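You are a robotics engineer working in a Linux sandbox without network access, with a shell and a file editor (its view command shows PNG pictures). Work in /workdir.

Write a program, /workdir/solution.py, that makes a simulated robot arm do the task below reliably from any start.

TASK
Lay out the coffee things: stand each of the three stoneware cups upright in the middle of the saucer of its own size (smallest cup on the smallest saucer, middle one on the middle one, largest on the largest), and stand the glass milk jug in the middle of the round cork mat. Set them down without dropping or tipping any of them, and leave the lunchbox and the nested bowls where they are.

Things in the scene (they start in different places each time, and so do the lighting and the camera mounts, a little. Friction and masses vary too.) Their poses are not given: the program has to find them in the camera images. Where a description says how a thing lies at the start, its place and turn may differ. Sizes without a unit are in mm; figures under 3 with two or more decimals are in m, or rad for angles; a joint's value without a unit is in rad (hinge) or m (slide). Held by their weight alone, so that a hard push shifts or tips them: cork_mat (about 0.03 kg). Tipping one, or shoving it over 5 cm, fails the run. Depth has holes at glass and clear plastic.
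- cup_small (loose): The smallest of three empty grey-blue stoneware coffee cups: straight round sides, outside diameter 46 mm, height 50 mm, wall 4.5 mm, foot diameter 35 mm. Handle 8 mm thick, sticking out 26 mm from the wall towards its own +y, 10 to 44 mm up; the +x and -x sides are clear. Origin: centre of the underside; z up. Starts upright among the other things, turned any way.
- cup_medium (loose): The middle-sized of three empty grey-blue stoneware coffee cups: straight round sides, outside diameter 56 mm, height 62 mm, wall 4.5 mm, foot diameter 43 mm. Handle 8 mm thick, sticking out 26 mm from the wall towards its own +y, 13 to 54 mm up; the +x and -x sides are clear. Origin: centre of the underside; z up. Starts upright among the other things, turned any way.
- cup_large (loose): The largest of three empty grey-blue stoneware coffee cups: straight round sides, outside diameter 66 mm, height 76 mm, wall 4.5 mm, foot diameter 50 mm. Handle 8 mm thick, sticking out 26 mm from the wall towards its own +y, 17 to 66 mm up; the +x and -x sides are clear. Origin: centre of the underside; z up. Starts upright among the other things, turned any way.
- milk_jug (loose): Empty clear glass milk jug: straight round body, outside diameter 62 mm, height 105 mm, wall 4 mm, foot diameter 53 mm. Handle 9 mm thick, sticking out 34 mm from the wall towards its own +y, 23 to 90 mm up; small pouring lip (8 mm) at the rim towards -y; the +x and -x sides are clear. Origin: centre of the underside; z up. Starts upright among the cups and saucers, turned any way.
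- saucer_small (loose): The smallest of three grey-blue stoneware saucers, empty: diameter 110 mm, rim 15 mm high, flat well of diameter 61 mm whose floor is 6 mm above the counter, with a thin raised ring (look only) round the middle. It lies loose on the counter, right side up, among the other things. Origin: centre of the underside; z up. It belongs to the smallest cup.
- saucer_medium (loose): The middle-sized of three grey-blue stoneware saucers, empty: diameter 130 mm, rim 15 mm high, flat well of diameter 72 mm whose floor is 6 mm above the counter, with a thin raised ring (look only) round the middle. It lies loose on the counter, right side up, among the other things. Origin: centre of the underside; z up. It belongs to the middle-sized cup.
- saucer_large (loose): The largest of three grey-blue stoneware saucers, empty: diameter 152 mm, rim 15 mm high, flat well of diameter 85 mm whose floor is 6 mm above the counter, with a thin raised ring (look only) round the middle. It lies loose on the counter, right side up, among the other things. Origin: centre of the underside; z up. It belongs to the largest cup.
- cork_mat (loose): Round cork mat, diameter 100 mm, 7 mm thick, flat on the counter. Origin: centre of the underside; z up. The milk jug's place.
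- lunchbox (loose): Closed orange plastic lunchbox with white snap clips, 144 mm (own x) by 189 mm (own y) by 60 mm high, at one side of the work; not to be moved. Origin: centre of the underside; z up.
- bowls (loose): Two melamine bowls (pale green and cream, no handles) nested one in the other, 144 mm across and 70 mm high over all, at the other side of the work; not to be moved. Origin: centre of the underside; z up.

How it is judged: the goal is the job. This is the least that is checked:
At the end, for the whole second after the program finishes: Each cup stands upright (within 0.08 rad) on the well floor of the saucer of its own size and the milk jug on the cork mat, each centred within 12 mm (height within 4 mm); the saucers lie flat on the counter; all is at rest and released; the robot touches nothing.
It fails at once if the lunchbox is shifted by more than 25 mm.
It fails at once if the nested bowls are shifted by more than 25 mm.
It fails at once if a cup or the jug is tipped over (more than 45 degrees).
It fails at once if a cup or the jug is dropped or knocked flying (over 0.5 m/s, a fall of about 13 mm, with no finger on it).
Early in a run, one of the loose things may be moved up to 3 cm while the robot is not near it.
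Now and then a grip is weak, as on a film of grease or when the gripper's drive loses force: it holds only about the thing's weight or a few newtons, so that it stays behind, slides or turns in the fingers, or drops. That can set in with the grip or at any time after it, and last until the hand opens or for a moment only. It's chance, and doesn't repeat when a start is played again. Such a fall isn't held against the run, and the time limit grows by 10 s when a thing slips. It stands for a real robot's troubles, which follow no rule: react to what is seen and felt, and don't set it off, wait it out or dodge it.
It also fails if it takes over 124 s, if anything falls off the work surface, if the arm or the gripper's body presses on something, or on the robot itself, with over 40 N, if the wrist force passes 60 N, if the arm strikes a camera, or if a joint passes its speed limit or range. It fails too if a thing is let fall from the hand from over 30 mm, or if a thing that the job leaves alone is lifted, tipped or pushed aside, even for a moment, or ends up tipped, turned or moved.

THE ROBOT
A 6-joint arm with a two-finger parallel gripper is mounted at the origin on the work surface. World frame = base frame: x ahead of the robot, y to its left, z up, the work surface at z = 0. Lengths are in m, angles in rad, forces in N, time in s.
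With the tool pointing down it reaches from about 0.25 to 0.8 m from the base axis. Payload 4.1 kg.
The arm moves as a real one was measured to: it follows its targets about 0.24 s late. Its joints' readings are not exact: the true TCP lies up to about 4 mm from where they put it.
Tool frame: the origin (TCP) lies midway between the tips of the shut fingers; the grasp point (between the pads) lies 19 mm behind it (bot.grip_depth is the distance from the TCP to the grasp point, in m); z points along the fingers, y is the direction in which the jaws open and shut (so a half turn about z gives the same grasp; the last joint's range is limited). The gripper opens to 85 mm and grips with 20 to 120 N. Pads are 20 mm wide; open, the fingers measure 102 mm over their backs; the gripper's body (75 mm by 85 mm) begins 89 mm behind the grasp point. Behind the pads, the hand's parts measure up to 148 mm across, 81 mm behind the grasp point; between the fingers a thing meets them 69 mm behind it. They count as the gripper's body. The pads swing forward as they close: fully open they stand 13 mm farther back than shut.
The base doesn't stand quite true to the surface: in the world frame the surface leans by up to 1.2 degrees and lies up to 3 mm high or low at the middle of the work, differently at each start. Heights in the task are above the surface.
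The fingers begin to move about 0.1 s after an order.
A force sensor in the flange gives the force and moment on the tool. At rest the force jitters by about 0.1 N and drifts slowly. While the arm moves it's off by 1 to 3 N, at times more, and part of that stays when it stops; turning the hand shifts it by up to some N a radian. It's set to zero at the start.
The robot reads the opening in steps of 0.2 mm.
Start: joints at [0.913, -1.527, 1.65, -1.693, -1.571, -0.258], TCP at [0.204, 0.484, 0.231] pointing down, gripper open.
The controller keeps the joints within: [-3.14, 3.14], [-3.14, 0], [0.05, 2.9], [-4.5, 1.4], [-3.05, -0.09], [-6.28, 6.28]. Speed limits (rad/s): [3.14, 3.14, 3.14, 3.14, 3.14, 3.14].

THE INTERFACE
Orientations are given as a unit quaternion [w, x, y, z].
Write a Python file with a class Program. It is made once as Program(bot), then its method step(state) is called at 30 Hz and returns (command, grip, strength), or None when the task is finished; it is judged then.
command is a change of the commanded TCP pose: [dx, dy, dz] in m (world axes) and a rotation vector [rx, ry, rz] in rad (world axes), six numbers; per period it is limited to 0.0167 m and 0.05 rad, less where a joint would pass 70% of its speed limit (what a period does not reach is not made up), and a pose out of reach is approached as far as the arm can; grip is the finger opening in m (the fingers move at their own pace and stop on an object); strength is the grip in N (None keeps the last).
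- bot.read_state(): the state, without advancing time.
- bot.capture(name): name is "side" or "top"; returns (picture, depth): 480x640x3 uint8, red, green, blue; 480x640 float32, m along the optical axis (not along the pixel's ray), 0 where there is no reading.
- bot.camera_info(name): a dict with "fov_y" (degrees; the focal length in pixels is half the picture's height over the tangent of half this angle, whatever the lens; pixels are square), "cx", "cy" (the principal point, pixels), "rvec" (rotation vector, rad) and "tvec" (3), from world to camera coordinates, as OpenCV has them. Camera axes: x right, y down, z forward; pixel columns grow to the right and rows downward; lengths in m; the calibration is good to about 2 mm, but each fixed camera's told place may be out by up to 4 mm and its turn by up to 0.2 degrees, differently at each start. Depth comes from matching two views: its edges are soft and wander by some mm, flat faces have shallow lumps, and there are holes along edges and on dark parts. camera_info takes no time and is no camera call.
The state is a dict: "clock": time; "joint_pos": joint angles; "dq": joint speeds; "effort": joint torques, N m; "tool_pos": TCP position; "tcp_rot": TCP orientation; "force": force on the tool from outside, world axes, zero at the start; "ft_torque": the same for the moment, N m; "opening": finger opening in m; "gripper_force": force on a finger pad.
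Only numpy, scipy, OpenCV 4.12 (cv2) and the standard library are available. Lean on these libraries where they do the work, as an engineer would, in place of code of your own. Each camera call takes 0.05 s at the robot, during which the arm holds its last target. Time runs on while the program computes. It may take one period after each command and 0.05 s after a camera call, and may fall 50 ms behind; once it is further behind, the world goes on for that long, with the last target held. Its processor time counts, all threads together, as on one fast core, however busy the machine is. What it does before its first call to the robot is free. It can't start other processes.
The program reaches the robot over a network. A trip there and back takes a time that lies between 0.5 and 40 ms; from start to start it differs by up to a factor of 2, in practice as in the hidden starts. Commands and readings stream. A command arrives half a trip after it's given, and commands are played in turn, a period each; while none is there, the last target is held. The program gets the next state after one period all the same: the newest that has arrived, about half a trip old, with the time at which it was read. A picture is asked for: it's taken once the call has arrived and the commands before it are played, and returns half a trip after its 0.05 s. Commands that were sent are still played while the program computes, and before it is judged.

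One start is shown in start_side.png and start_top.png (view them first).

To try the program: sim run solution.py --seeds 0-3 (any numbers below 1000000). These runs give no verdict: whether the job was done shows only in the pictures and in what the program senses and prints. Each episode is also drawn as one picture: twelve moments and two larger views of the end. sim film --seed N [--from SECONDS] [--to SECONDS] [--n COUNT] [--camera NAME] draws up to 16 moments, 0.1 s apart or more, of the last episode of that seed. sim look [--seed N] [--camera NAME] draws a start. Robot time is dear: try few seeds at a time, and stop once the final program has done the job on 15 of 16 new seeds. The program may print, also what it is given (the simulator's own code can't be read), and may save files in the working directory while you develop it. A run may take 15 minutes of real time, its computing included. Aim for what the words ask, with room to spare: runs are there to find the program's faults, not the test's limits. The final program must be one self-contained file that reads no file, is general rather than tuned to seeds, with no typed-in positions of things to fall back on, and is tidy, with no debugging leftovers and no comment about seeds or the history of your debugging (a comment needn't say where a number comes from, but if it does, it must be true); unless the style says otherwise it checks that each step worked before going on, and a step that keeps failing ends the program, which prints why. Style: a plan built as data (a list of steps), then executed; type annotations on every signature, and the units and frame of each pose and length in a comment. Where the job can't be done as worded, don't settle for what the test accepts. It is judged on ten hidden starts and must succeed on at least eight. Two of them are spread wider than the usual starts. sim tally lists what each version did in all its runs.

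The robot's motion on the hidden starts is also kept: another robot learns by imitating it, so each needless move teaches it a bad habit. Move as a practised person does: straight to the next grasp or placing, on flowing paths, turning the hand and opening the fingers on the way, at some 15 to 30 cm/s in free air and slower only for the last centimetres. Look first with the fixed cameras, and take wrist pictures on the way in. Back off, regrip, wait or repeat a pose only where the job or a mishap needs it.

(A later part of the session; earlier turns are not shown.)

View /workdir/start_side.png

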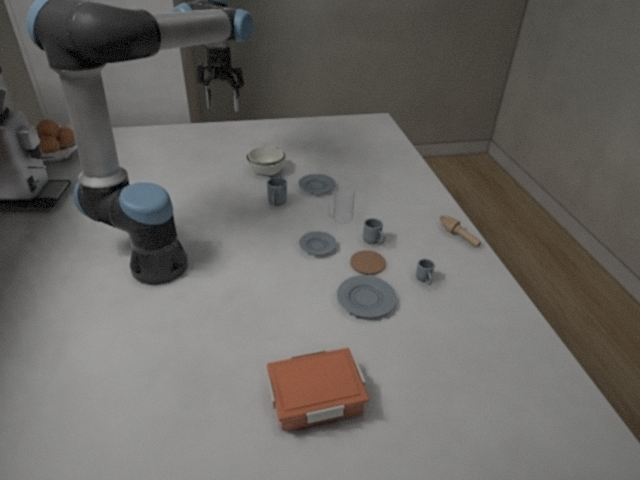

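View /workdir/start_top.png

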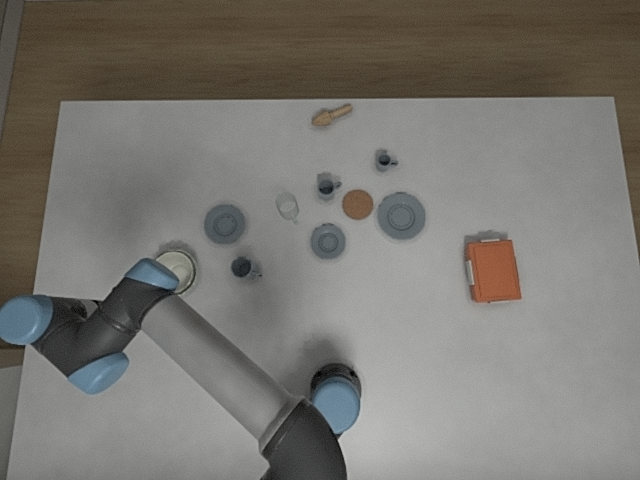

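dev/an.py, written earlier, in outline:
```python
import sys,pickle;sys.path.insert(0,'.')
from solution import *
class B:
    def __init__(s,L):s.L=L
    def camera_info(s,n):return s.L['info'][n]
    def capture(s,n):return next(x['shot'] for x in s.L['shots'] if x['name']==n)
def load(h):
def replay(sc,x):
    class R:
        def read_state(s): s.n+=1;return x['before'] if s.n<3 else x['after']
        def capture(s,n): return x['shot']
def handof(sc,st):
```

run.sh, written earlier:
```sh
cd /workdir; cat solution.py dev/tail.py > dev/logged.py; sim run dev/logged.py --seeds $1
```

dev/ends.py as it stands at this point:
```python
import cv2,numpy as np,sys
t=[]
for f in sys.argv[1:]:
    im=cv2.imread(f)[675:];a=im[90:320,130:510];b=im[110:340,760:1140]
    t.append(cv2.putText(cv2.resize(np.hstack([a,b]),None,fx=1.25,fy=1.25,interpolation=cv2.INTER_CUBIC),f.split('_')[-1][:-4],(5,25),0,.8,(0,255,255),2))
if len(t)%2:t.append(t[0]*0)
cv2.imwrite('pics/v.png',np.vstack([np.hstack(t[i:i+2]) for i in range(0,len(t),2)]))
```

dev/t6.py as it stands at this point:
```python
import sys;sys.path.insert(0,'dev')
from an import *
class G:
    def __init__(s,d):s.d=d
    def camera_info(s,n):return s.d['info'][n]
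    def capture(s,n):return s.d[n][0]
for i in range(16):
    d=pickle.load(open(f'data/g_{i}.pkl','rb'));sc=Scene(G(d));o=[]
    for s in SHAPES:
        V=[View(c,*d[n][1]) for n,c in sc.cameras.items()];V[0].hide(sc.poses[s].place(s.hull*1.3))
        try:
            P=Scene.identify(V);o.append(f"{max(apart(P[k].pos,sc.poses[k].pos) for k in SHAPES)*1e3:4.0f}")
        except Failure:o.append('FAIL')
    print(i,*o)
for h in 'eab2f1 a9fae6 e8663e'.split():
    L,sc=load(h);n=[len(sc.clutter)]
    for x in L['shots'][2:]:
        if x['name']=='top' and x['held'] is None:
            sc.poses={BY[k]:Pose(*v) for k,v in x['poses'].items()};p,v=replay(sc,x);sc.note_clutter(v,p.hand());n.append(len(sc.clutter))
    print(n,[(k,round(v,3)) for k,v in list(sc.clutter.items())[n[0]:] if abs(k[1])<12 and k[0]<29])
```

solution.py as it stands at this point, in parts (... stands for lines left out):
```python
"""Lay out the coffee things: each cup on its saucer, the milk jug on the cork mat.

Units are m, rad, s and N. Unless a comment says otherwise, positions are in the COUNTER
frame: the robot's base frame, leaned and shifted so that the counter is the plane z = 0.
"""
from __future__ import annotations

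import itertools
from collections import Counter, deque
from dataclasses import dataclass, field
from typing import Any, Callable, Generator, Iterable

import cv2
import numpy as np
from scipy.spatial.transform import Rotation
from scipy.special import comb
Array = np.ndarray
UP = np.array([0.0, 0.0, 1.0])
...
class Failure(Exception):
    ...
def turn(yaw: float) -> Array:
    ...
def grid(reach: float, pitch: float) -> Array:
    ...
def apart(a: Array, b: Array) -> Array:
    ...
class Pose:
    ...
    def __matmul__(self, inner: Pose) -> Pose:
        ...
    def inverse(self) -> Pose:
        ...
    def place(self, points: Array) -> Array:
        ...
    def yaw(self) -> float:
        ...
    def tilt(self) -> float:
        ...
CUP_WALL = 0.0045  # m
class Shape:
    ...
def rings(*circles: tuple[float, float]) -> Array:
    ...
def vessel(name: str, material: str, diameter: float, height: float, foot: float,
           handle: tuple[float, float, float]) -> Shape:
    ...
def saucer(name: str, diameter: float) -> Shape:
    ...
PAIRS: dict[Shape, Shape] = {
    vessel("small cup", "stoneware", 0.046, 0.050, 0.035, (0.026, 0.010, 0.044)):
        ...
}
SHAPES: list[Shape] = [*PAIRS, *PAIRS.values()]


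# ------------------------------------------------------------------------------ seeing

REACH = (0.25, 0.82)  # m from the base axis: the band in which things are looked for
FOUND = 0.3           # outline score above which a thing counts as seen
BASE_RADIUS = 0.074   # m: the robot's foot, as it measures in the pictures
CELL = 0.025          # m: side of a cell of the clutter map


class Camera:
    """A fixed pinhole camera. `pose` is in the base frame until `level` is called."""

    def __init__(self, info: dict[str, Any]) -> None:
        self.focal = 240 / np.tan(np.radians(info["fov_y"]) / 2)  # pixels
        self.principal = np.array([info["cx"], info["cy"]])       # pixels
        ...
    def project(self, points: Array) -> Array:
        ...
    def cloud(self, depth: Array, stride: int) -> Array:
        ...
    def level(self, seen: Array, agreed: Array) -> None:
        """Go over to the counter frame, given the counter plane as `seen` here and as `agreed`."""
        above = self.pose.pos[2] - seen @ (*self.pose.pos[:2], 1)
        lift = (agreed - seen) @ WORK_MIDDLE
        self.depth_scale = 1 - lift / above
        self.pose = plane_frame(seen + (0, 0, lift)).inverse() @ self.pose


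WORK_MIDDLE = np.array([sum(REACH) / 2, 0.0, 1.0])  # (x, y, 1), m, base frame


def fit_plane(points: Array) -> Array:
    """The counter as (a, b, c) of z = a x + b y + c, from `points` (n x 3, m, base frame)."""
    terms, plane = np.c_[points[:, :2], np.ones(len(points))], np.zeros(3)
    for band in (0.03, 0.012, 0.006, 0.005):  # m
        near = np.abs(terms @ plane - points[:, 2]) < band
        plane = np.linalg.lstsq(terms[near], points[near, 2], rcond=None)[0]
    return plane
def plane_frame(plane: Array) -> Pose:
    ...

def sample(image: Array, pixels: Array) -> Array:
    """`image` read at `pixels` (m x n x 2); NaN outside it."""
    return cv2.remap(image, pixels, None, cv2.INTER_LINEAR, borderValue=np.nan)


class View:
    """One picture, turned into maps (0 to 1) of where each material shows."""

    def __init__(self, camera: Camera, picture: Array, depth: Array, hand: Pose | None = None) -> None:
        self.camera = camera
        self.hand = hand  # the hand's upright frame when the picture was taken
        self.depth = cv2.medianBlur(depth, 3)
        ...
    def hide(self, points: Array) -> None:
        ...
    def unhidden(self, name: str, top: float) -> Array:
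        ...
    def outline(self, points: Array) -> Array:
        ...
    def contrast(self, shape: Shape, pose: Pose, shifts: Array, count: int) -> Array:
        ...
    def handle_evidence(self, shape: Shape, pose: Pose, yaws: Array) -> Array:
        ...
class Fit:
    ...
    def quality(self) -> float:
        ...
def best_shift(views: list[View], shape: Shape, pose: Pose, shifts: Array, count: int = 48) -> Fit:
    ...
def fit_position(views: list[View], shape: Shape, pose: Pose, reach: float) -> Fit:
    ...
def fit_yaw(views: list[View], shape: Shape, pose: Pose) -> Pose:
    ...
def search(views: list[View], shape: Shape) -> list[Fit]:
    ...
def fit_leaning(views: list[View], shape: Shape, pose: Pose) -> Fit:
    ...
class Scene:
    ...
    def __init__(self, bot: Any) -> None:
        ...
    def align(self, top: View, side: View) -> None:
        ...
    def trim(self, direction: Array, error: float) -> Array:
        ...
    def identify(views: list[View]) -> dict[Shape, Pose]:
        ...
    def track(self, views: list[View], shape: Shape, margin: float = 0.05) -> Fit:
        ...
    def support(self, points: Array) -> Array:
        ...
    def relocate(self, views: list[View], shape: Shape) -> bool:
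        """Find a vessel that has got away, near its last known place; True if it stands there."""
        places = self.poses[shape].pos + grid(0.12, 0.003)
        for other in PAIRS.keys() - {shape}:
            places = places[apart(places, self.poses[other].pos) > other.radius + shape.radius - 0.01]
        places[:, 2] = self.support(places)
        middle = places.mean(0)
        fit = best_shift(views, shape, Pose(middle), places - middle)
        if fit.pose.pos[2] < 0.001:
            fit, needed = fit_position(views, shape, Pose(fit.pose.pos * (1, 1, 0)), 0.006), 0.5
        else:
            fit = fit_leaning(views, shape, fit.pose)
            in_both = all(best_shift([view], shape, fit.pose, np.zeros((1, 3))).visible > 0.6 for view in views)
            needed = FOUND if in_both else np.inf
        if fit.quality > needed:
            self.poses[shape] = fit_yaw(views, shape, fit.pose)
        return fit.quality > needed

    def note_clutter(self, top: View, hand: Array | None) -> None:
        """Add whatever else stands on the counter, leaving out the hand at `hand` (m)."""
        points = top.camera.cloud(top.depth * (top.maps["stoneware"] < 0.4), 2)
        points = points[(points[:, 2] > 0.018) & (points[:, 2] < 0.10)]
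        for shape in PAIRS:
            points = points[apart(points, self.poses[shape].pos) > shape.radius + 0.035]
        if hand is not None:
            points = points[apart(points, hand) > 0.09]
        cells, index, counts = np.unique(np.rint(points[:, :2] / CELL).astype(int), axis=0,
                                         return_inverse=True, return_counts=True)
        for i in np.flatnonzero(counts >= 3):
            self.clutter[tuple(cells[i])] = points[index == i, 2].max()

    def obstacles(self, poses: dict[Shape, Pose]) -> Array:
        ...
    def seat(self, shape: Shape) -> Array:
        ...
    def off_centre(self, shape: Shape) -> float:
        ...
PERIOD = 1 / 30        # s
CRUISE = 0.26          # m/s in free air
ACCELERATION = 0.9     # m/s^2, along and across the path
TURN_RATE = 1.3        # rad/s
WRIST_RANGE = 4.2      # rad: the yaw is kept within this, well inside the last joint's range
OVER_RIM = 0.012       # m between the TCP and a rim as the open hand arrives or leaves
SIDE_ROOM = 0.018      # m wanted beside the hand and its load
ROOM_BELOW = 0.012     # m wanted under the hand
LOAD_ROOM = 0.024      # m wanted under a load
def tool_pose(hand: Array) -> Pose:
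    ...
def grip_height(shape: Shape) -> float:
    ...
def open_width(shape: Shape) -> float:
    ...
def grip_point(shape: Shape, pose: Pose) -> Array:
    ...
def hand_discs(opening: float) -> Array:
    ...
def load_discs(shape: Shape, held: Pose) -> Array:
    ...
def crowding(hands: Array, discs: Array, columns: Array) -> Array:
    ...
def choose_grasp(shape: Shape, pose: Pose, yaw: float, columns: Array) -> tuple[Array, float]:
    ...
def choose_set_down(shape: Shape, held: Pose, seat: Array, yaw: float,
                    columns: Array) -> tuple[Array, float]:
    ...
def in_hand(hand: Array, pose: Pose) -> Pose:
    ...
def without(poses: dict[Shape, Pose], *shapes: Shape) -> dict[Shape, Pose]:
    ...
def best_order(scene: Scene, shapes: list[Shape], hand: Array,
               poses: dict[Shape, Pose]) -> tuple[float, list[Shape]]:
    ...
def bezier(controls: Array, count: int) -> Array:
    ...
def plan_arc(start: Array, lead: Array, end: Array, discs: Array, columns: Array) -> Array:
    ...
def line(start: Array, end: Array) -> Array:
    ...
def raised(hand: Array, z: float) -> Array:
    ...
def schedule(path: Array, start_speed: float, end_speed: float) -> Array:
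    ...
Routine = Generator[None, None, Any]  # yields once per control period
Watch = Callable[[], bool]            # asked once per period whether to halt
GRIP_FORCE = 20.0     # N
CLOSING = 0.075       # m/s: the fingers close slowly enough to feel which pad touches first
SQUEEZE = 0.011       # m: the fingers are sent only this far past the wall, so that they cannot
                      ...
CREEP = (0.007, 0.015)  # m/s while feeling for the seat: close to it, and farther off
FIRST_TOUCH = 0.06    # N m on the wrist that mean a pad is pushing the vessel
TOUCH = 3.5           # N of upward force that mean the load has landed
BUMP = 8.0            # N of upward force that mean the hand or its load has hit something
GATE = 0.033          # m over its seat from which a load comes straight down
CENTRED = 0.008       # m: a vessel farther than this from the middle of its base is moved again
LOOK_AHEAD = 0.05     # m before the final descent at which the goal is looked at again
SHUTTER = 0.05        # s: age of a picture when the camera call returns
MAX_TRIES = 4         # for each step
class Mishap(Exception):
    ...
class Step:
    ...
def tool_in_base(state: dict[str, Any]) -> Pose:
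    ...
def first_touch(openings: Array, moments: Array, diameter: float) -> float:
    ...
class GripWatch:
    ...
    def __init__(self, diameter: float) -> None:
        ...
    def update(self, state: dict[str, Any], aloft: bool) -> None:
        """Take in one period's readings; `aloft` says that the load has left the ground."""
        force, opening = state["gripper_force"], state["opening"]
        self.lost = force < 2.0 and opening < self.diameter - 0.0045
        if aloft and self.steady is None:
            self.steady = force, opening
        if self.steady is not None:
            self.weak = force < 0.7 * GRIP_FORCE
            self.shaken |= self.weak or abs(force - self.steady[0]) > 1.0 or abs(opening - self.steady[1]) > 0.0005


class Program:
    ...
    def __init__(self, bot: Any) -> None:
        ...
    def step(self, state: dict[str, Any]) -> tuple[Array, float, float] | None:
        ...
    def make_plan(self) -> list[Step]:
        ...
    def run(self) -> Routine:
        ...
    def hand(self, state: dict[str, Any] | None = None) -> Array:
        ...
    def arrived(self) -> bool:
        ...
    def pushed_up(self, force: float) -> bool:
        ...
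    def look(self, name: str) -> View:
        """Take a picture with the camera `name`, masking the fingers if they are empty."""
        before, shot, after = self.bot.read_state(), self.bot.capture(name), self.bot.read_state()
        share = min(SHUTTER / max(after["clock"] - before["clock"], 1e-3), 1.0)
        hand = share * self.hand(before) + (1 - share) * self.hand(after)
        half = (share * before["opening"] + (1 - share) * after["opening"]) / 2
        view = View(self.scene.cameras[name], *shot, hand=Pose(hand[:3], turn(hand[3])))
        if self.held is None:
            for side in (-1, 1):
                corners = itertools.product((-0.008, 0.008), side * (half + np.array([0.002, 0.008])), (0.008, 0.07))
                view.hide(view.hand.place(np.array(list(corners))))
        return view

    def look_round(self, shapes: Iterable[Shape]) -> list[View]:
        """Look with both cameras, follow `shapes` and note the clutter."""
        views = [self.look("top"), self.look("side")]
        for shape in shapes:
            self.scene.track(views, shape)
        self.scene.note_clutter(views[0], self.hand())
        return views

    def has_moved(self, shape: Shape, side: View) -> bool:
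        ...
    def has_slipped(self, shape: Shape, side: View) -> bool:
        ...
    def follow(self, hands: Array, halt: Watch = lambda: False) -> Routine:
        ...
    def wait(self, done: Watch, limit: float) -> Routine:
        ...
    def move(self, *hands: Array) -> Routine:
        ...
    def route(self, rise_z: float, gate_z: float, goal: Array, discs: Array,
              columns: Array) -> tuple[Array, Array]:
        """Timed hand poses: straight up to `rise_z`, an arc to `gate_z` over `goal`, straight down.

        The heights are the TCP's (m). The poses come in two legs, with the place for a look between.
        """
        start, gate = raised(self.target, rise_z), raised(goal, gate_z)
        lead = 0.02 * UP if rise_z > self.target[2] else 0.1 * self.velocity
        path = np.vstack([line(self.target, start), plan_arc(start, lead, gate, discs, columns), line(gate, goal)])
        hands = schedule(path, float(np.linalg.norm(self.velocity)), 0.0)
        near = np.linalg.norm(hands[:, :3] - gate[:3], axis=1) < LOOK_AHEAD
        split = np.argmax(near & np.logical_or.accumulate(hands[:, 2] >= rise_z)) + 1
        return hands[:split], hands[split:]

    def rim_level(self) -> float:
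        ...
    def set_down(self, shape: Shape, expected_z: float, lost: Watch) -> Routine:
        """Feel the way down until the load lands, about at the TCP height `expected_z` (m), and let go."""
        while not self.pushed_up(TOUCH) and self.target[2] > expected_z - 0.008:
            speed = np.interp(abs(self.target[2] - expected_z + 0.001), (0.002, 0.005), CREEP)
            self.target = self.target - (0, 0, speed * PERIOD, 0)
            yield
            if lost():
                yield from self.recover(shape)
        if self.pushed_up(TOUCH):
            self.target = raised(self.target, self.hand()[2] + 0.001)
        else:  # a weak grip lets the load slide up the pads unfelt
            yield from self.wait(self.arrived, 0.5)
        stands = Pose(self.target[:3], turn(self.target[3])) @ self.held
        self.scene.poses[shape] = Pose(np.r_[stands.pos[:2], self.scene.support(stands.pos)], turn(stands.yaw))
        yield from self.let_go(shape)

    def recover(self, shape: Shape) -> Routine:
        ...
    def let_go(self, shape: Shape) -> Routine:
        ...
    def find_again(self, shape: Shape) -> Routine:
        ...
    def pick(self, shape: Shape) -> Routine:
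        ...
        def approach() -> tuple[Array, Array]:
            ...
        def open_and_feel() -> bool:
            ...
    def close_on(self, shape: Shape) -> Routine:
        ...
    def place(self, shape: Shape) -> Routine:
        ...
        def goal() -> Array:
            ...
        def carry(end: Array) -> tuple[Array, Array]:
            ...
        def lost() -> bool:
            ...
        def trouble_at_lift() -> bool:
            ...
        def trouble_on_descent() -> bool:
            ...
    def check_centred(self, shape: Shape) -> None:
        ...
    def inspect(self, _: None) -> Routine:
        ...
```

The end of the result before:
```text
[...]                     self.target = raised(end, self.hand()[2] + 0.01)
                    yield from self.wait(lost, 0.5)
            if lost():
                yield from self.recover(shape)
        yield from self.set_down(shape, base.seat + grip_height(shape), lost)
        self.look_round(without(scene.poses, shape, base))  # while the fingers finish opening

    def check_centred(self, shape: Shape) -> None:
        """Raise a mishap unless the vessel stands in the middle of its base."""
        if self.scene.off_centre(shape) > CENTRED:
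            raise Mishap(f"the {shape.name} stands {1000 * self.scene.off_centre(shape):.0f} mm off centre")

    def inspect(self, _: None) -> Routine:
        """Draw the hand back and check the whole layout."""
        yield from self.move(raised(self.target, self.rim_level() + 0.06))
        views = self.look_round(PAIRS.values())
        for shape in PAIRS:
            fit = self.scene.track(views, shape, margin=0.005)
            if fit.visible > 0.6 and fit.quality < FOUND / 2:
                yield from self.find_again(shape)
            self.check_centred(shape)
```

```bash
cd /workdir; cat dev/ed.py - <<'E' | python3
rep('''        points = top.camera.cloud(top.depth * (top.maps["stoneware"] < 0.4), 2)
''','''        arm = cv2.dilate((top.height > 0.12).view(np.uint8), np.ones((15, 15)))  # with its blurred edge
        points = top.camera.cloud(top.depth * ((top.maps["stoneware"] < 0.4) & (arm == 0)), 2)
''')
rep("shape.radius + 0.035]","shape.radius + 0.042]")
rep("WORK_MIDDLE = np.array([sum(REACH) / 2, 0.0, 1.0])  # (x, y, 1), m, base frame\n\n\n","")
rep("side of a cell of the clutter map\n","side of a cell of the clutter map\nWORK_MIDDLE = np.array([sum(REACH) / 2, 0.0, 1.0])  # (x, y, 1), m, base frame\n")
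rep("# outline score above","# quality of fit above")
rep('"""One picture, turned into maps (0 to 1) of where each material shows."""','"""One picture, turned into maps of height, darkness, and where each material shows (0 to 1)."""')
rep('''                corners = itertools.product((-0.008, 0.008), side * (half + np.array([0.002, 0.008])), (0.008, 0.07))
''','''                faces = side * (half + 0.002), side * (half + 0.008)
                corners = itertools.product((-0.008, 0.008), faces, (0.008, 0.07))  # m from the TCP
''')
rep('''        path = np.vstack([line(self.target, start), plan_arc(start, lead, gate, discs, columns), line(gate, goal)])
''','''        arc = plan_arc(start, lead, gate, discs, columns)
        path = np.vstack([line(self.target, start), arc, line(gate, goal)])
''')
rep('''        self.scene.poses[shape] = Pose(np.r_[stands.pos[:2], self.scene.support(stands.pos)], turn(stands.yaw))
''','''        foot = np.r_[stands.pos[:2], self.scene.support(stands.pos)]
        self.scene.poses[shape] = Pose(foot, turn(stands.yaw))
''')
rep('''            self.shaken |= self.weak or abs(force - self.steady[0]) > 1.0 or abs(opening - self.steady[1]) > 0.0005
''','''            changed = abs(force - self.steady[0]) > 1.0 or abs(opening - self.steady[1]) > 0.0005
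            self.shaken |= self.weak or changed
''')
rep('''            in_both = all(best_shift([view], shape, fit.pose, np.zeros((1, 3))).visible > 0.6 for view in views)
''','''            no_shift = np.zeros((1, 3))
            in_both = all(best_shift([view], shape, fit.pose, no_shift).visible > 0.6 for view in views)
''')
rep("def look_round(self, shapes: Iterable[Shape]) -> list[View]","def look_round(self, shapes: Iterable[Shape]) -> list[View]")
rep("import itertools\n","import itertools\n")
rep('''frame: the robot's base frame, leaned and shifted so that the counter is the plane z = 0.
''','''frame: the robot's base frame, leaned and shifted so that the counter is the plane z = 0.

Seeing:   each thing's known outline is fitted to both fixed cameras, by colour for stoneware
          and cork and by the hole it leaves in the depth for glass.
Planning: the order, the grasps and the arcs between them are chosen for short, clear travel.
Doing:    a list of pick, place and inspect steps is carried out, and made anew after a mishap.
''')
save()
E
sed -i 's/^for i in range(16)/for i in range(0)/' dev/t6.py; python3 dev/t6.py; sed -n 290,640p solution.py
cat > dev/plot.py <<'E'
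import sys;sys.path.insert(0,'dev')
from an import *
rows=[]
for h in sys.argv[1:]:
    L,sc=load(h);S=L['steps'];H=np.array([s['hand'] for s in S]);t=np.array([s['clock'] for s in S]);im=np.full((420,1800,3),255,'u1')
    P=lambda p:(int(330-p[1]*600),int(500-p[0]*600))
    for c in sc.obstacles(sc.poses):cv2.circle(im,P(c),int(c[3]*600),(170,170,170),1)
    v=np.linalg.norm(np.diff(H[:,:3],axis=0),axis=1)/np.maximum(np.diff(t),1e-3);X=lambda a:int(660+a*36)
    for i in range(len(S)-2):
        col=(0,0,220) if S[i]['phase'][0]=='place' else(200,80,0)
        cv2.line(im,P(H[i]),P(H[i+1]),col,1,16);cv2.line(im,(X(t[i]),int(200-H[i,2]*800)),(X(t[i+1]),int(200-H[i+1,2]*800)),col,1,16)
        cv2.line(im,(X(t[i]),int(410-v[i]*600)),(X(t[i+1]),int(410-v[i+1]*600)),col,1,16)
        cv2.circle(im,(X(t[i]),int(120-H[i,3]*25)),1,(0,160,0),-1)
    cv2.line(im,(660,200),(1800,200),(0,0,0));rows.append(im)
cv2.imwrite('pics/v.png',np.vstack(rows))
E
bash dev/run.sh 14-17 | grep -v felt
```

```text
[52, 87, 90, 90, 91, 93, 93, 94, 95, 95, 95, 95, 95, 95, 95, 95] []
[54, 83, 85, 89, 89, 90, 90, 92, 94, 96, 96, 97, 97, 97, 97, 98, 98, 98] []
[73, 94, 95, 97, 97, 97, 98, 98, 98, 98] []
    hidden = np.isnan(contrast)
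    scores = np.where(hidden, 0, contrast).mean(1)
    best = scores.argmax()
    return Fit(Pose(pose.pos + shifts[best], pose.rot), float(scores[best]), 1 - hidden[best].mean())


def fit_position(views: list[View], shape: Shape, pose: Pose, reach: float) -> Fit:
    """Slide `shape` up to `reach` (m) over the counter to where it fits best."""
    coarse = best_shift(views, shape, pose, grid(reach, 0.003))
    return best_shift(views, shape, coarse.pose, grid(0.003, 0.0005), 96)


def fit_yaw(views: list[View], shape: Shape, pose: Pose) -> Pose:
    """Turn a vessel about its own axis to where its handle is seen."""
    yaws = np.linspace(0, 2 * np.pi, 48, endpoint=False)
    evidence = sum(view.handle_evidence(shape, pose, yaws) for view in views)
    evidence = sum(np.roll(evidence, k) * (3 - abs(k)) for k in range(-2, 3))
    return Pose(pose.pos, pose.rot @ turn(yaws[evidence.argmax()]))


def search(views: list[View], shape: Shape) -> list[Fit]:
    """The places in reach where `shape` fits best, best first."""
    tiles = [tile for tile in grid(0.84, 0.14)
             if tile[0] > 0.1 and REACH[0] < np.linalg.norm(tile) < REACH[1] + 0.04]
    shifts = grid(0.07, 0.005)
    rough = [best_shift(views, shape, Pose(tile), shifts, 20) for tile in tiles]
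    rough.sort(key=lambda fit: -fit.score)
    fine = [fit_position(views, shape, fit.pose, 0.009) for fit in rough[:7]]
    return sorted(fine, key=lambda fit: -fit.score)


def fit_leaning(views: list[View], shape: Shape, pose: Pose) -> Fit:
    """Refine a vessel's position, height and lean; it needs two views."""
    shifts = np.vstack([grid(0.008, 0.002) + z * UP for z in np.arange(-0.006, 0.007, 0.002)])
    rim = pose.pos + shape.height * UP
    leans = [np.zeros(3)] + list(rings((0.15, 0.0), (0.3, 0.0))[::4])  # rotation vectors, rad
    rots = Rotation.from_rotvec(leans).as_matrix()
    fits = [best_shift(views, shape, Pose(rim - rot[:, 2] * shape.height, rot), shifts) for rot in rots]
    return max(fits, key=lambda fit: fit.score - 0.15 * fit.pose.tilt)


class Scene:
    """What is known of the counter: the poses of the things, and the clutter to keep clear of."""

    def __init__(self, bot: Any) -> None:
        self.cameras = {name: Camera(bot.camera_info(name)) for name in ("top", "side")}
        shots = {name: bot.capture(name) for name in self.cameras}
        planes = {name: fit_plane(camera.cloud(shots[name][1], 4))
                  for name, camera in self.cameras.items()}
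        plane = np.mean(list(planes.values()), axis=0)
        plane[2] -= 0.7 * plane @ WORK_MIDDLE  # most of the height read is depth scale error
        self.frame = plane_frame(plane)        # the counter frame, in the base frame
        for name, camera in self.cameras.items():
            camera.level(planes[name], plane)
        views = [View(camera, *shots[name]) for name, camera in self.cameras.items()]
        self.align(*views)
        self.poses = self.identify(views)
        self.doubt = np.eye(2) * 0.003 ** 2  # m^2: covariance of the frame's level offset
        self.clutter: dict[tuple[int, int], float] = {}  # grid cell -> height (m)
        self.note_clutter(views[0], None)

    def align(self, top: View, side: View) -> None:
        """Shift the top camera so that it sees the robot's foot where that is, then the side one to agree."""
        foot = self.frame.inverse().pos
        foot[2] = max(foot[2], 0.0)
        front = rings((1.0, 0.0))
        front = front[front[:, 0] > 0.05]  # the rest of the foot is hidden by the arm
        shifts = grid(0.01, 0.0005)
        inside, outside = (sample(top.maps["dark"], top.camera.project(foot + shifts[:, None] + front * r))
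                           for r in (BASE_RADIUS - 0.003, BASE_RADIUS + 0.003))
        edge = np.nan_to_num(np.clip(inside - outside, -2, 2)).mean(1)
        if edge.max() > 0.6:
            top.camera.pose = Pose(-shifts[edge.argmax()]) @ top.camera.pose
        gaps = []
        for shape in SHAPES:
            above = search([top], shape)[0]
            gaps.append(above.pose.pos - fit_position([side], shape, above.pose, 0.021).pose.pos)
        side.camera.pose = Pose(np.median(gaps, axis=0)) @ side.camera.pose

    def trim(self, direction: Array, error: float) -> Array:
        """Learn that a thing lay `error` (m) farther along `direction` than the cameras put it.

        A Kalman update of the counter frame's level position; returns its shift (m).
        """
        along = direction[:2]
        gain = self.doubt @ along / (along @ self.doubt @ along + 0.002 ** 2)
        self.doubt += np.eye(2) * 0.0015 ** 2 - np.outer(gain, along @ self.doubt)
        shift = np.r_[gain * error, 0.0]
        self.frame = self.frame @ Pose(shift)
        return shift

    @staticmethod
    def identify(views: list[View]) -> dict[Shape, Pose]:
        """The best-fitting poses of all the things, no two in the same place."""
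        found: dict[Shape, Pose] = {}
        for group in (list(PAIRS.values()), list(PAIRS)):
            options = [[fit for fit in search(views, shape) if fit.quality > FOUND and all(
                apart(fit.pose.pos, pose.pos) > other.radius for other, pose in found.items())]
                for shape in group]
            layouts = [fits for fits in itertools.product(*options) if all(
                apart(a.pose.pos, b.pose.pos) > 0.04 for a, b in itertools.combinations(fits, 2))]
            if not layouts:
                raise Failure("cannot find all of: " + ", ".join(shape.name for shape in group))
            for shape, fit in zip(group, max(layouts, key=lambda fits: sum(f.quality for f in fits))):
                found[shape] = fit_yaw(views, shape, fit.pose) if shape in PAIRS else fit.pose
        return found

    def track(self, views: list[View], shape: Shape, margin: float = 0.05) -> Fit:
        """Follow a standing thing a short way, if it fits better by `margin`, and more the farther."""
        known = self.poses[shape]
        fit = fit_position(views, shape, known, 0.036)
        unmoved = best_shift(views, shape, known, grid(0.001, 0.001), 96)
        distance = apart(fit.pose.pos, known.pos)
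        gain = (fit.score - unmoved.score) / max(fit.visible, 0.4)
        if fit.quality < FOUND or gain < margin * (1 + distance / 0.01):
            return unmoved
        may_have_turned = shape in PAIRS and distance > 0.008
        self.poses[shape] = fit_yaw(views, shape, fit.pose) if may_have_turned else fit.pose
        return fit

    def support(self, points: Array) -> Array:
        """Roughly how high (m) a vessel would stand at each of `points` (n x 3, m)."""
        return np.max([np.interp(apart(points, self.poses[base].pos) - base.radius,
                                 (-0.04, -0.015, 0.015, 0.025), (base.seat, base.height, base.seat, 0))
                       for base in PAIRS.values()], axis=0)

    def relocate(self, views: list[View], shape: Shape) -> bool:
        """Find a vessel that has got away, near its last known place; True if it stands there."""
        places = self.poses[shape].pos + grid(0.12, 0.003)
        for other in PAIRS.keys() - {shape}:
            places = places[apart(places, self.poses[other].pos) > other.radius + shape.radius - 0.01]
        places[:, 2] = self.support(places)
        middle = places.mean(0)
        fit = best_shift(views, shape, Pose(middle), places - middle)
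        if fit.pose.pos[2] < 0.001:
            fit, needed = fit_position(views, shape, Pose(fit.pose.pos * (1, 1, 0)), 0.006), 0.5
        else:
            fit = fit_leaning(views, shape, fit.pose)
            no_shift = np.zeros((1, 3))
            in_both = all(best_shift([view], shape, fit.pose, no_shift).visible > 0.6 for view in views)
            needed = FOUND if in_both else np.inf
        if fit.quality > needed:
            self.poses[shape] = fit_yaw(views, shape, fit.pose)
        return fit.quality > needed

    def note_clutter(self, top: View, hand: Array | None) -> None:
        """Add whatever else stands on the counter, leaving out the hand at `hand` (m)."""
        arm = cv2.dilate((top.height > 0.12).view(np.uint8), np.ones((15, 15)))  # with its blurred edge
        points = top.camera.cloud(top.depth * ((top.maps["stoneware"] < 0.4) & (arm == 0)), 2)
        points = points[(points[:, 2] > 0.018) & (points[:, 2] < 0.10)]
        for shape in PAIRS:
            points = points[apart(points, self.poses[shape].pos) > shape.radius + 0.042]
        if hand is not None:
            points = points[apart(points, hand) > 0.09]
        cells, index, counts = np.unique(np.rint(points[:, :2] / CELL).astype(int), axis=0,
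                                         return_inverse=True, return_counts=True)
        for i in np.flatnonzero(counts >= 3):
            self.clutter[tuple(cells[i])] = points[index == i, 2].max()

    def obstacles(self, poses: dict[Shape, Pose]) -> Array:
        """The clutter and the things at `poses`, as columns: rows of (x, y, top, radius) in m."""
        columns = [(i * CELL, j * CELL, top, 0.6 * CELL) for (i, j), top in self.clutter.items()]
        for shape, pose in poses.items():
            columns.append((*pose.pos[:2], pose.pos[2] + shape.height, shape.radius))
            if shape.handle is not None:
                x, y, z = pose.place(shape.handle).T
                columns.append((x.mean(), y.mean(), z.max() + 0.004, 0.013))
        return np.array(columns)

    def seat(self, shape: Shape) -> Array:
        """Where (m) the underside of the vessel `shape` belongs."""
        return self.poses[PAIRS[shape]].pos + PAIRS[shape].seat * UP

    def off_centre(self, shape: Shape) -> float:
        """Distance (m) of the vessel `shape` from the middle of its base."""
        return float(apart(self.poses[shape].pos, self.seat(shape)))


# ------------------------------------------------------------------------------ planning
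# A hand pose is (x, y, z, yaw): the TCP (m, counter frame) with the fingers pointing down,
# and the turn (rad) of the tool's x axis about the vertical. The jaws shut along its y axis.

PERIOD = 1 / 30        # s
CRUISE = 0.26          # m/s in free air
ACCELERATION = 0.9     # m/s^2, along and across the path
TURN_RATE = 1.3        # rad/s
WRIST_RANGE = 4.2      # rad: the yaw is kept within this, well inside the last joint's range
OVER_RIM = 0.012       # m between the TCP and a rim as the open hand arrives or leaves
SIDE_ROOM = 0.018      # m wanted beside the hand and its load
ROOM_BELOW = 0.012     # m wanted under the hand
LOAD_ROOM = 0.024      # m wanted under a load


def tool_pose(hand: Array) -> Pose:
    """The tool frame for a hand pose."""
    return Pose(hand[:3], turn(hand[3]) @ np.diag([1.0, -1.0, -1.0]))


def grip_height(shape: Shape) -> float:
    """Height (m) of the TCP over a vessel's underside: the pads hold its upper half."""
    return 0.55 * shape.height - 0.007


def open_width(shape: Shape) -> float:
    """Finger opening (m) for going round a vessel."""
    return min(2 * shape.radius + 0.026, 0.085)


def grip_point(shape: Shape, pose: Pose) -> Array:
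    """Where (m) the TCP goes to grip a vessel at `pose`: under the middle of the pads' contact."""
    return pose.place((grip_height(shape) + 0.018) * UP) - 0.018 * UP


def hand_discs(opening: float) -> Array:
    """The hand's underside at `opening` (m) as discs: rows of (x, y, z, radius), m from the TCP.

    Each z is lowered by the room wanted under that part.
    """
    half = opening / 2
    finger = [(half + 0.002, 0.002, 0.010), (half + 0.005, 0.042, 0.016), (0.054, 0.070, 0.020)]
    discs = [(0.0, side * y, z, radius) for y, z, radius in finger for side in (-1, 1)]
    return np.array(discs + [(0.0, 0.0, 0.085, 0.045)]) - (0, 0, ROOM_BELOW, 0)


def load_discs(shape: Shape, held: Pose) -> Array:
    """As `hand_discs`, for a vessel whose pose in the hand's upright frame is `held`."""
    handle = held.place(shape.handle)
    return np.array([(*held.pos, shape.radius),
                     (*handle.mean(0)[:2], handle[:, 2].min(), 0.013)]) - (0, 0, LOAD_ROOM, 0)


def crowding(hands: Array, discs: Array, columns: Array) -> Array:
    """How far (m) `discs` reach into the room round `columns`, for each of `hands` (... x 4)."""
    hands = hands[..., None, :].astype(np.float32)
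    discs, columns = discs.astype(np.float32), columns.astype(np.float32)
    cos, sin = np.cos(hands[..., 3]), np.sin(hands[..., 3])
    dx = (hands[..., 0] + cos * discs[:, 0] - sin * discs[:, 1])[..., None] - columns[:, 0]
    dy = (hands[..., 1] + sin * discs[:, 0] + cos * discs[:, 1])[..., None] - columns[:, 1]
    beside = SIDE_ROOM + discs[:, 3:] + columns[:, 3] - np.sqrt(dx * dx + dy * dy)
    under = columns[:, 2] - (hands[..., 2] + discs[:, 2])[..., None]
    return np.minimum(beside, under).max(axis=(-2, -1), initial=0)


def choose_grasp(shape: Shape, pose: Pose, yaw: float, columns: Array) -> tuple[Array, float]:
    """The hand pose for gripping a vessel's clear sides, coming from `yaw`, and its cost."""
    square = yaw + (pose.yaw - yaw) % np.pi - np.pi / 2
    skews = np.tile(np.linspace(-0.5, 0.5, 11), 3)
    yaws = square + skews + np.repeat([-np.pi, 0, np.pi], 11)
    hands = np.c_[np.tile(grip_point(shape, pose), (len(yaws), 1)), yaws]
    costs = (50 * crowding(hands, hand_discs(open_width(shape)), columns) + 0.3 * skews ** 2
             + 0.08 * np.abs(yaws - yaw) + 10 * (np.abs(yaws) > WRIST_RANGE))
    return hands[costs.argmin()], float(costs.min())


def choose_set_down(shape: Shape, held: Pose, seat: Array, yaw: float,
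                    columns: Array) -> tuple[Array, float]:
    """The hand pose that stands a held vessel on `seat` (m), coming from `yaw`, and its cost."""
    yaws = yaw + np.linspace(-1.5, 1.5, 21)
    lowest = np.r_[held.pos[:2], held.place(shape.hull)[:, 2].min()]
    hands = np.array([(*(seat - turn(y) @ lowest), y) for y in yaws])
    discs = np.vstack([hand_discs(open_width(shape)), load_discs(shape, held) + (0, 0, LOAD_ROOM, 0)])
    costs = (50 * crowding(hands, discs, columns) + 0.1 * np.abs(yaws - yaw)
             + 10 * (np.abs(yaws) > WRIST_RANGE))
    return hands[costs.argmin()], float(costs.min())


def in_hand(hand: Array, pose: Pose) -> Pose:
    """`pose` in the hand's upright frame: origin at the TCP, turned by its yaw, z up."""
    return Pose(hand[:3], turn(hand[3])).inverse() @ pose


def without(poses: dict[Shape, Pose], *shapes: Shape) -> dict[Shape, Pose]:
    """`poses` less the entries of `shapes`."""
    return {shape: pose for shape, pose in poses.items() if shape not in shapes}


def best_order(scene: Scene, shapes: list[Shape], hand: Array,
               poses: dict[Shape, Pose]) -> tuple[float, list[Shape]]:
    """The cheapest order, in travel and crowding, for moving `shapes`, with its cost."""
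    options = []
    for shape in shapes:
        columns = scene.obstacles(without(poses, shape, PAIRS[shape]))
        grasp, grasp_cost = choose_grasp(shape, poses[shape], hand[3], columns)
        held = in_hand(grasp, poses[shape])
        goal, goal_cost = choose_set_down(shape, held, scene.seat(shape), grasp[3], columns)
        after = {**poses, shape: Pose(goal[:3], turn(goal[3])) @ held}
        cost, rest = best_order(scene, [s for s in shapes if s is not shape], goal, after)
        options.append((cost + grasp_cost + goal_cost + apart(hand, grasp), [shape, *rest]))
    return min(options, key=lambda option: option[0], default=(0.0, []))


def bezier(controls: Array, count: int) -> Array:
    """`count` points on each Bezier curve given by `controls` (... x k x 4)."""
    t, degree = np.linspace(0, 1, count)[:, None], controls.shape[-2] - 1
    k = np.arange(degree + 1)
    return (comb(degree, k) * t ** k * (1 - t) ** (degree - k)) @ controls


def plan_arc(start: Array, lead: Array, end: Array, discs: Array, columns: Array) -> Array:
    """Hand poses along a short, clear arc that leaves `start` along `lead` (m) and comes down on `end`."""
    span = end - start
    across = np.array([-span[1], span[0], 0, 0]) / max(apart(start, end), 0.15)
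    rise = np.array([0, 0, 1.0, 0])
    options = []
    for lift, bow in itertools.product((0.02, 0.04, 0.065, 0.095, 0.13, 0.18),
                                       (0, -0.05, 0.05, -0.11, 0.11)):
        first, second = (start + share * span + bow * across for share in (0.2, 0.9))
        second[2:] = end[2] + lift, end[3]
        first[2] = max(second[2], 0.7 * start[2] + 0.3 * second[2])
        leaving = start + np.r_[lead, 0] + rise * 0.7 * (lift - 0.015) * (lead[2] > 0)
        options.append([start, leaving, first, second, end + rise * (0.7 * lift + 0.01), end])
    options = np.array(options)
    arcs = bezier(options, 26)
    low, high = arcs.min((0, 1))[:2] - 0.18, arcs.max((0, 1))[:2] + 0.18
    near = columns[((columns[:, :2] > low) & (columns[:, :2] < high)).all(1)]
    length = np.linalg.norm(np.diff(arcs[..., :3], axis=1), axis=2).sum(1)
    crowded = crowding(arcs, discs, near)
    cost = length + 0.7 * arcs[..., 2].max(1) + 25 * crowded.max(1) + 6 * crowded.sum(1)
    return bezier(options[cost.argmin()], 120)


def line(start: Array, end: Array) -> Array:
    """Hand poses about 1 mm apart from `start` to `end`."""
    return np.linspace(start, end, 2 + int(np.linalg.norm((end - start)[:3]) / 0.001))


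def raised(hand: Array, z: float) -> Array:
    """`hand`, at the height `z` (m) if it is lower than that."""
    return np.array([hand[0], hand[1], max(hand[2], z), hand[3]])


def schedule(path: Array, start_speed: float, end_speed: float) -> Array:
    """One hand pose per period along `path`, within the limits; the speeds are in m/s."""
    path = path[np.r_[True, np.linalg.norm(np.diff(path[:, :3], axis=0), axis=1) > 1e-6]]
    if len(path) < 3:
        return path[-1:]
    steps = np.diff(path, axis=0)
    lengths = np.linalg.norm(steps[:, :3], axis=1)
    bends = np.linalg.norm(np.diff(steps[:, :3] / lengths[:, None], axis=0), axis=1) / lengths[1:]
    to_go = lengths[::-1].cumsum()[::-1][1:]
    limits = np.min([np.sqrt(1.5 * ACCELERATION / (bends + 1e-9)),
                     TURN_RATE * lengths[1:] / (np.abs(steps[1:, 3]) + 1e-9),
                     np.minimum(0.03 + 2.8 * to_go, CRUISE)], axis=0)
    speeds = np.r_[start_speed, limits, end_speed]
    for i, length in enumerate(lengths):
        speeds[i + 1] = min(speeds[i + 1], (speeds[i] ** 2 + 2 * ACCELERATION * length) ** 0.5)
    for i, length in reversed(list(enumerate(lengths))):
        speeds[i] = min(speeds[i], (speeds[i + 1] ** 2 + 2 * ACCELERATION * length) ** 0.5)
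    times = np.r_[0, (2 * lengths / (speeds[:-1] + speeds[1:])).cumsum()]
    ticks = np.linspace(0, times[-1], 1 + int(np.ceil(times[-1] / PERIOD)))[1:]
    return np.column_stack([np.interp(ticks, times, column) for column in path.T])
seed 14: ran (28.62 s, 1.09 s of it while the program computed)
  peaks (forces smoothed over 0.04 s; joint_speed as a share of its limit): {'wrist_N': 11.73, 'joint_speed': 0.49}
  printed:
      slid small cup [-4.9  0.   0.4] 0.15
      [7.0] moved milk jug 2v [-14.5   5.    0. ]
    Done; off centre by 4.7 mm (small cup), 2.9 mm (medium cup), 0.0 mm (large cup), 0.0 mm (milk jug)
    log fd27c4
seed 15: ran (36.18 s, 0.92 s of it while the program computed)
  peaks (forces smoothed over 0.04 s; joint_speed as a share of its limit): {'wrist_N': 9.45, 'joint_speed': 0.42}
  printed:
      [2.9] moved medium cup 2v [-12.5 -23.    0. ]
      [9.9] moved milk jug 2v [-3.5  5.   0. ]
      slid small cup [-4.9  0.   0.3] 0.15
    29.3 s: the small cup stands 10 mm off centre
    Done; off centre by 0.0 mm (small cup), 4.2 mm (medium cup), 2.9 mm (large cup), 6.1 mm (milk jug)
    log 1f7673
seed 16: ran (29.43 s, 1.07 s of it while the program computed)
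  peaks (forces smoothed over 0.04 s; joint_speed as a share of its limit): {'wrist_N': 12.79, 'joint_speed': 0.21}
  printed:
      [3.8] moved small saucer 2v [ 1.  26.5  0. ]
    Done; off centre by 0.0 mm (small cup), 2.5 mm (medium cup), 0.0 mm (large cup), 0.0 mm (milk jug)
    log 133bcd
seed 17: ran (34.28 s, 0.98 s of it while the program computed)
  peaks (forces smoothed over 0.04 s; joint_speed as a share of its limit): {'wrist_N': 11.09, 'joint_speed': 0.26}
  printed:
      [4.0] moved large cup 2v [15.5 15.5  0. ]
    6.7 s: the grip on the medium cup went weak; it was put back
      [20.5] moved small cup 2v [-3.5 -4.   0. ]
      [29.6] moved large saucer 1v [ -2.5 -10.    0. ]
    Done; off centre by 5.3 mm (small cup), 0.0 mm (medium cup), 0.0 mm (large cup), 0.0 mm (milk jug)
    log e537dc
seed 14 drawn, picture: /workdir/pics/film_42_14.png
seed 15 drawn, picture: /workdir/pics/film_42_15.png
seed 16 drawn, picture: /workdir/pics/film_42_16.png
seed 17 drawn, picture: /workdir/pics/film_42_17.png
4 run
```

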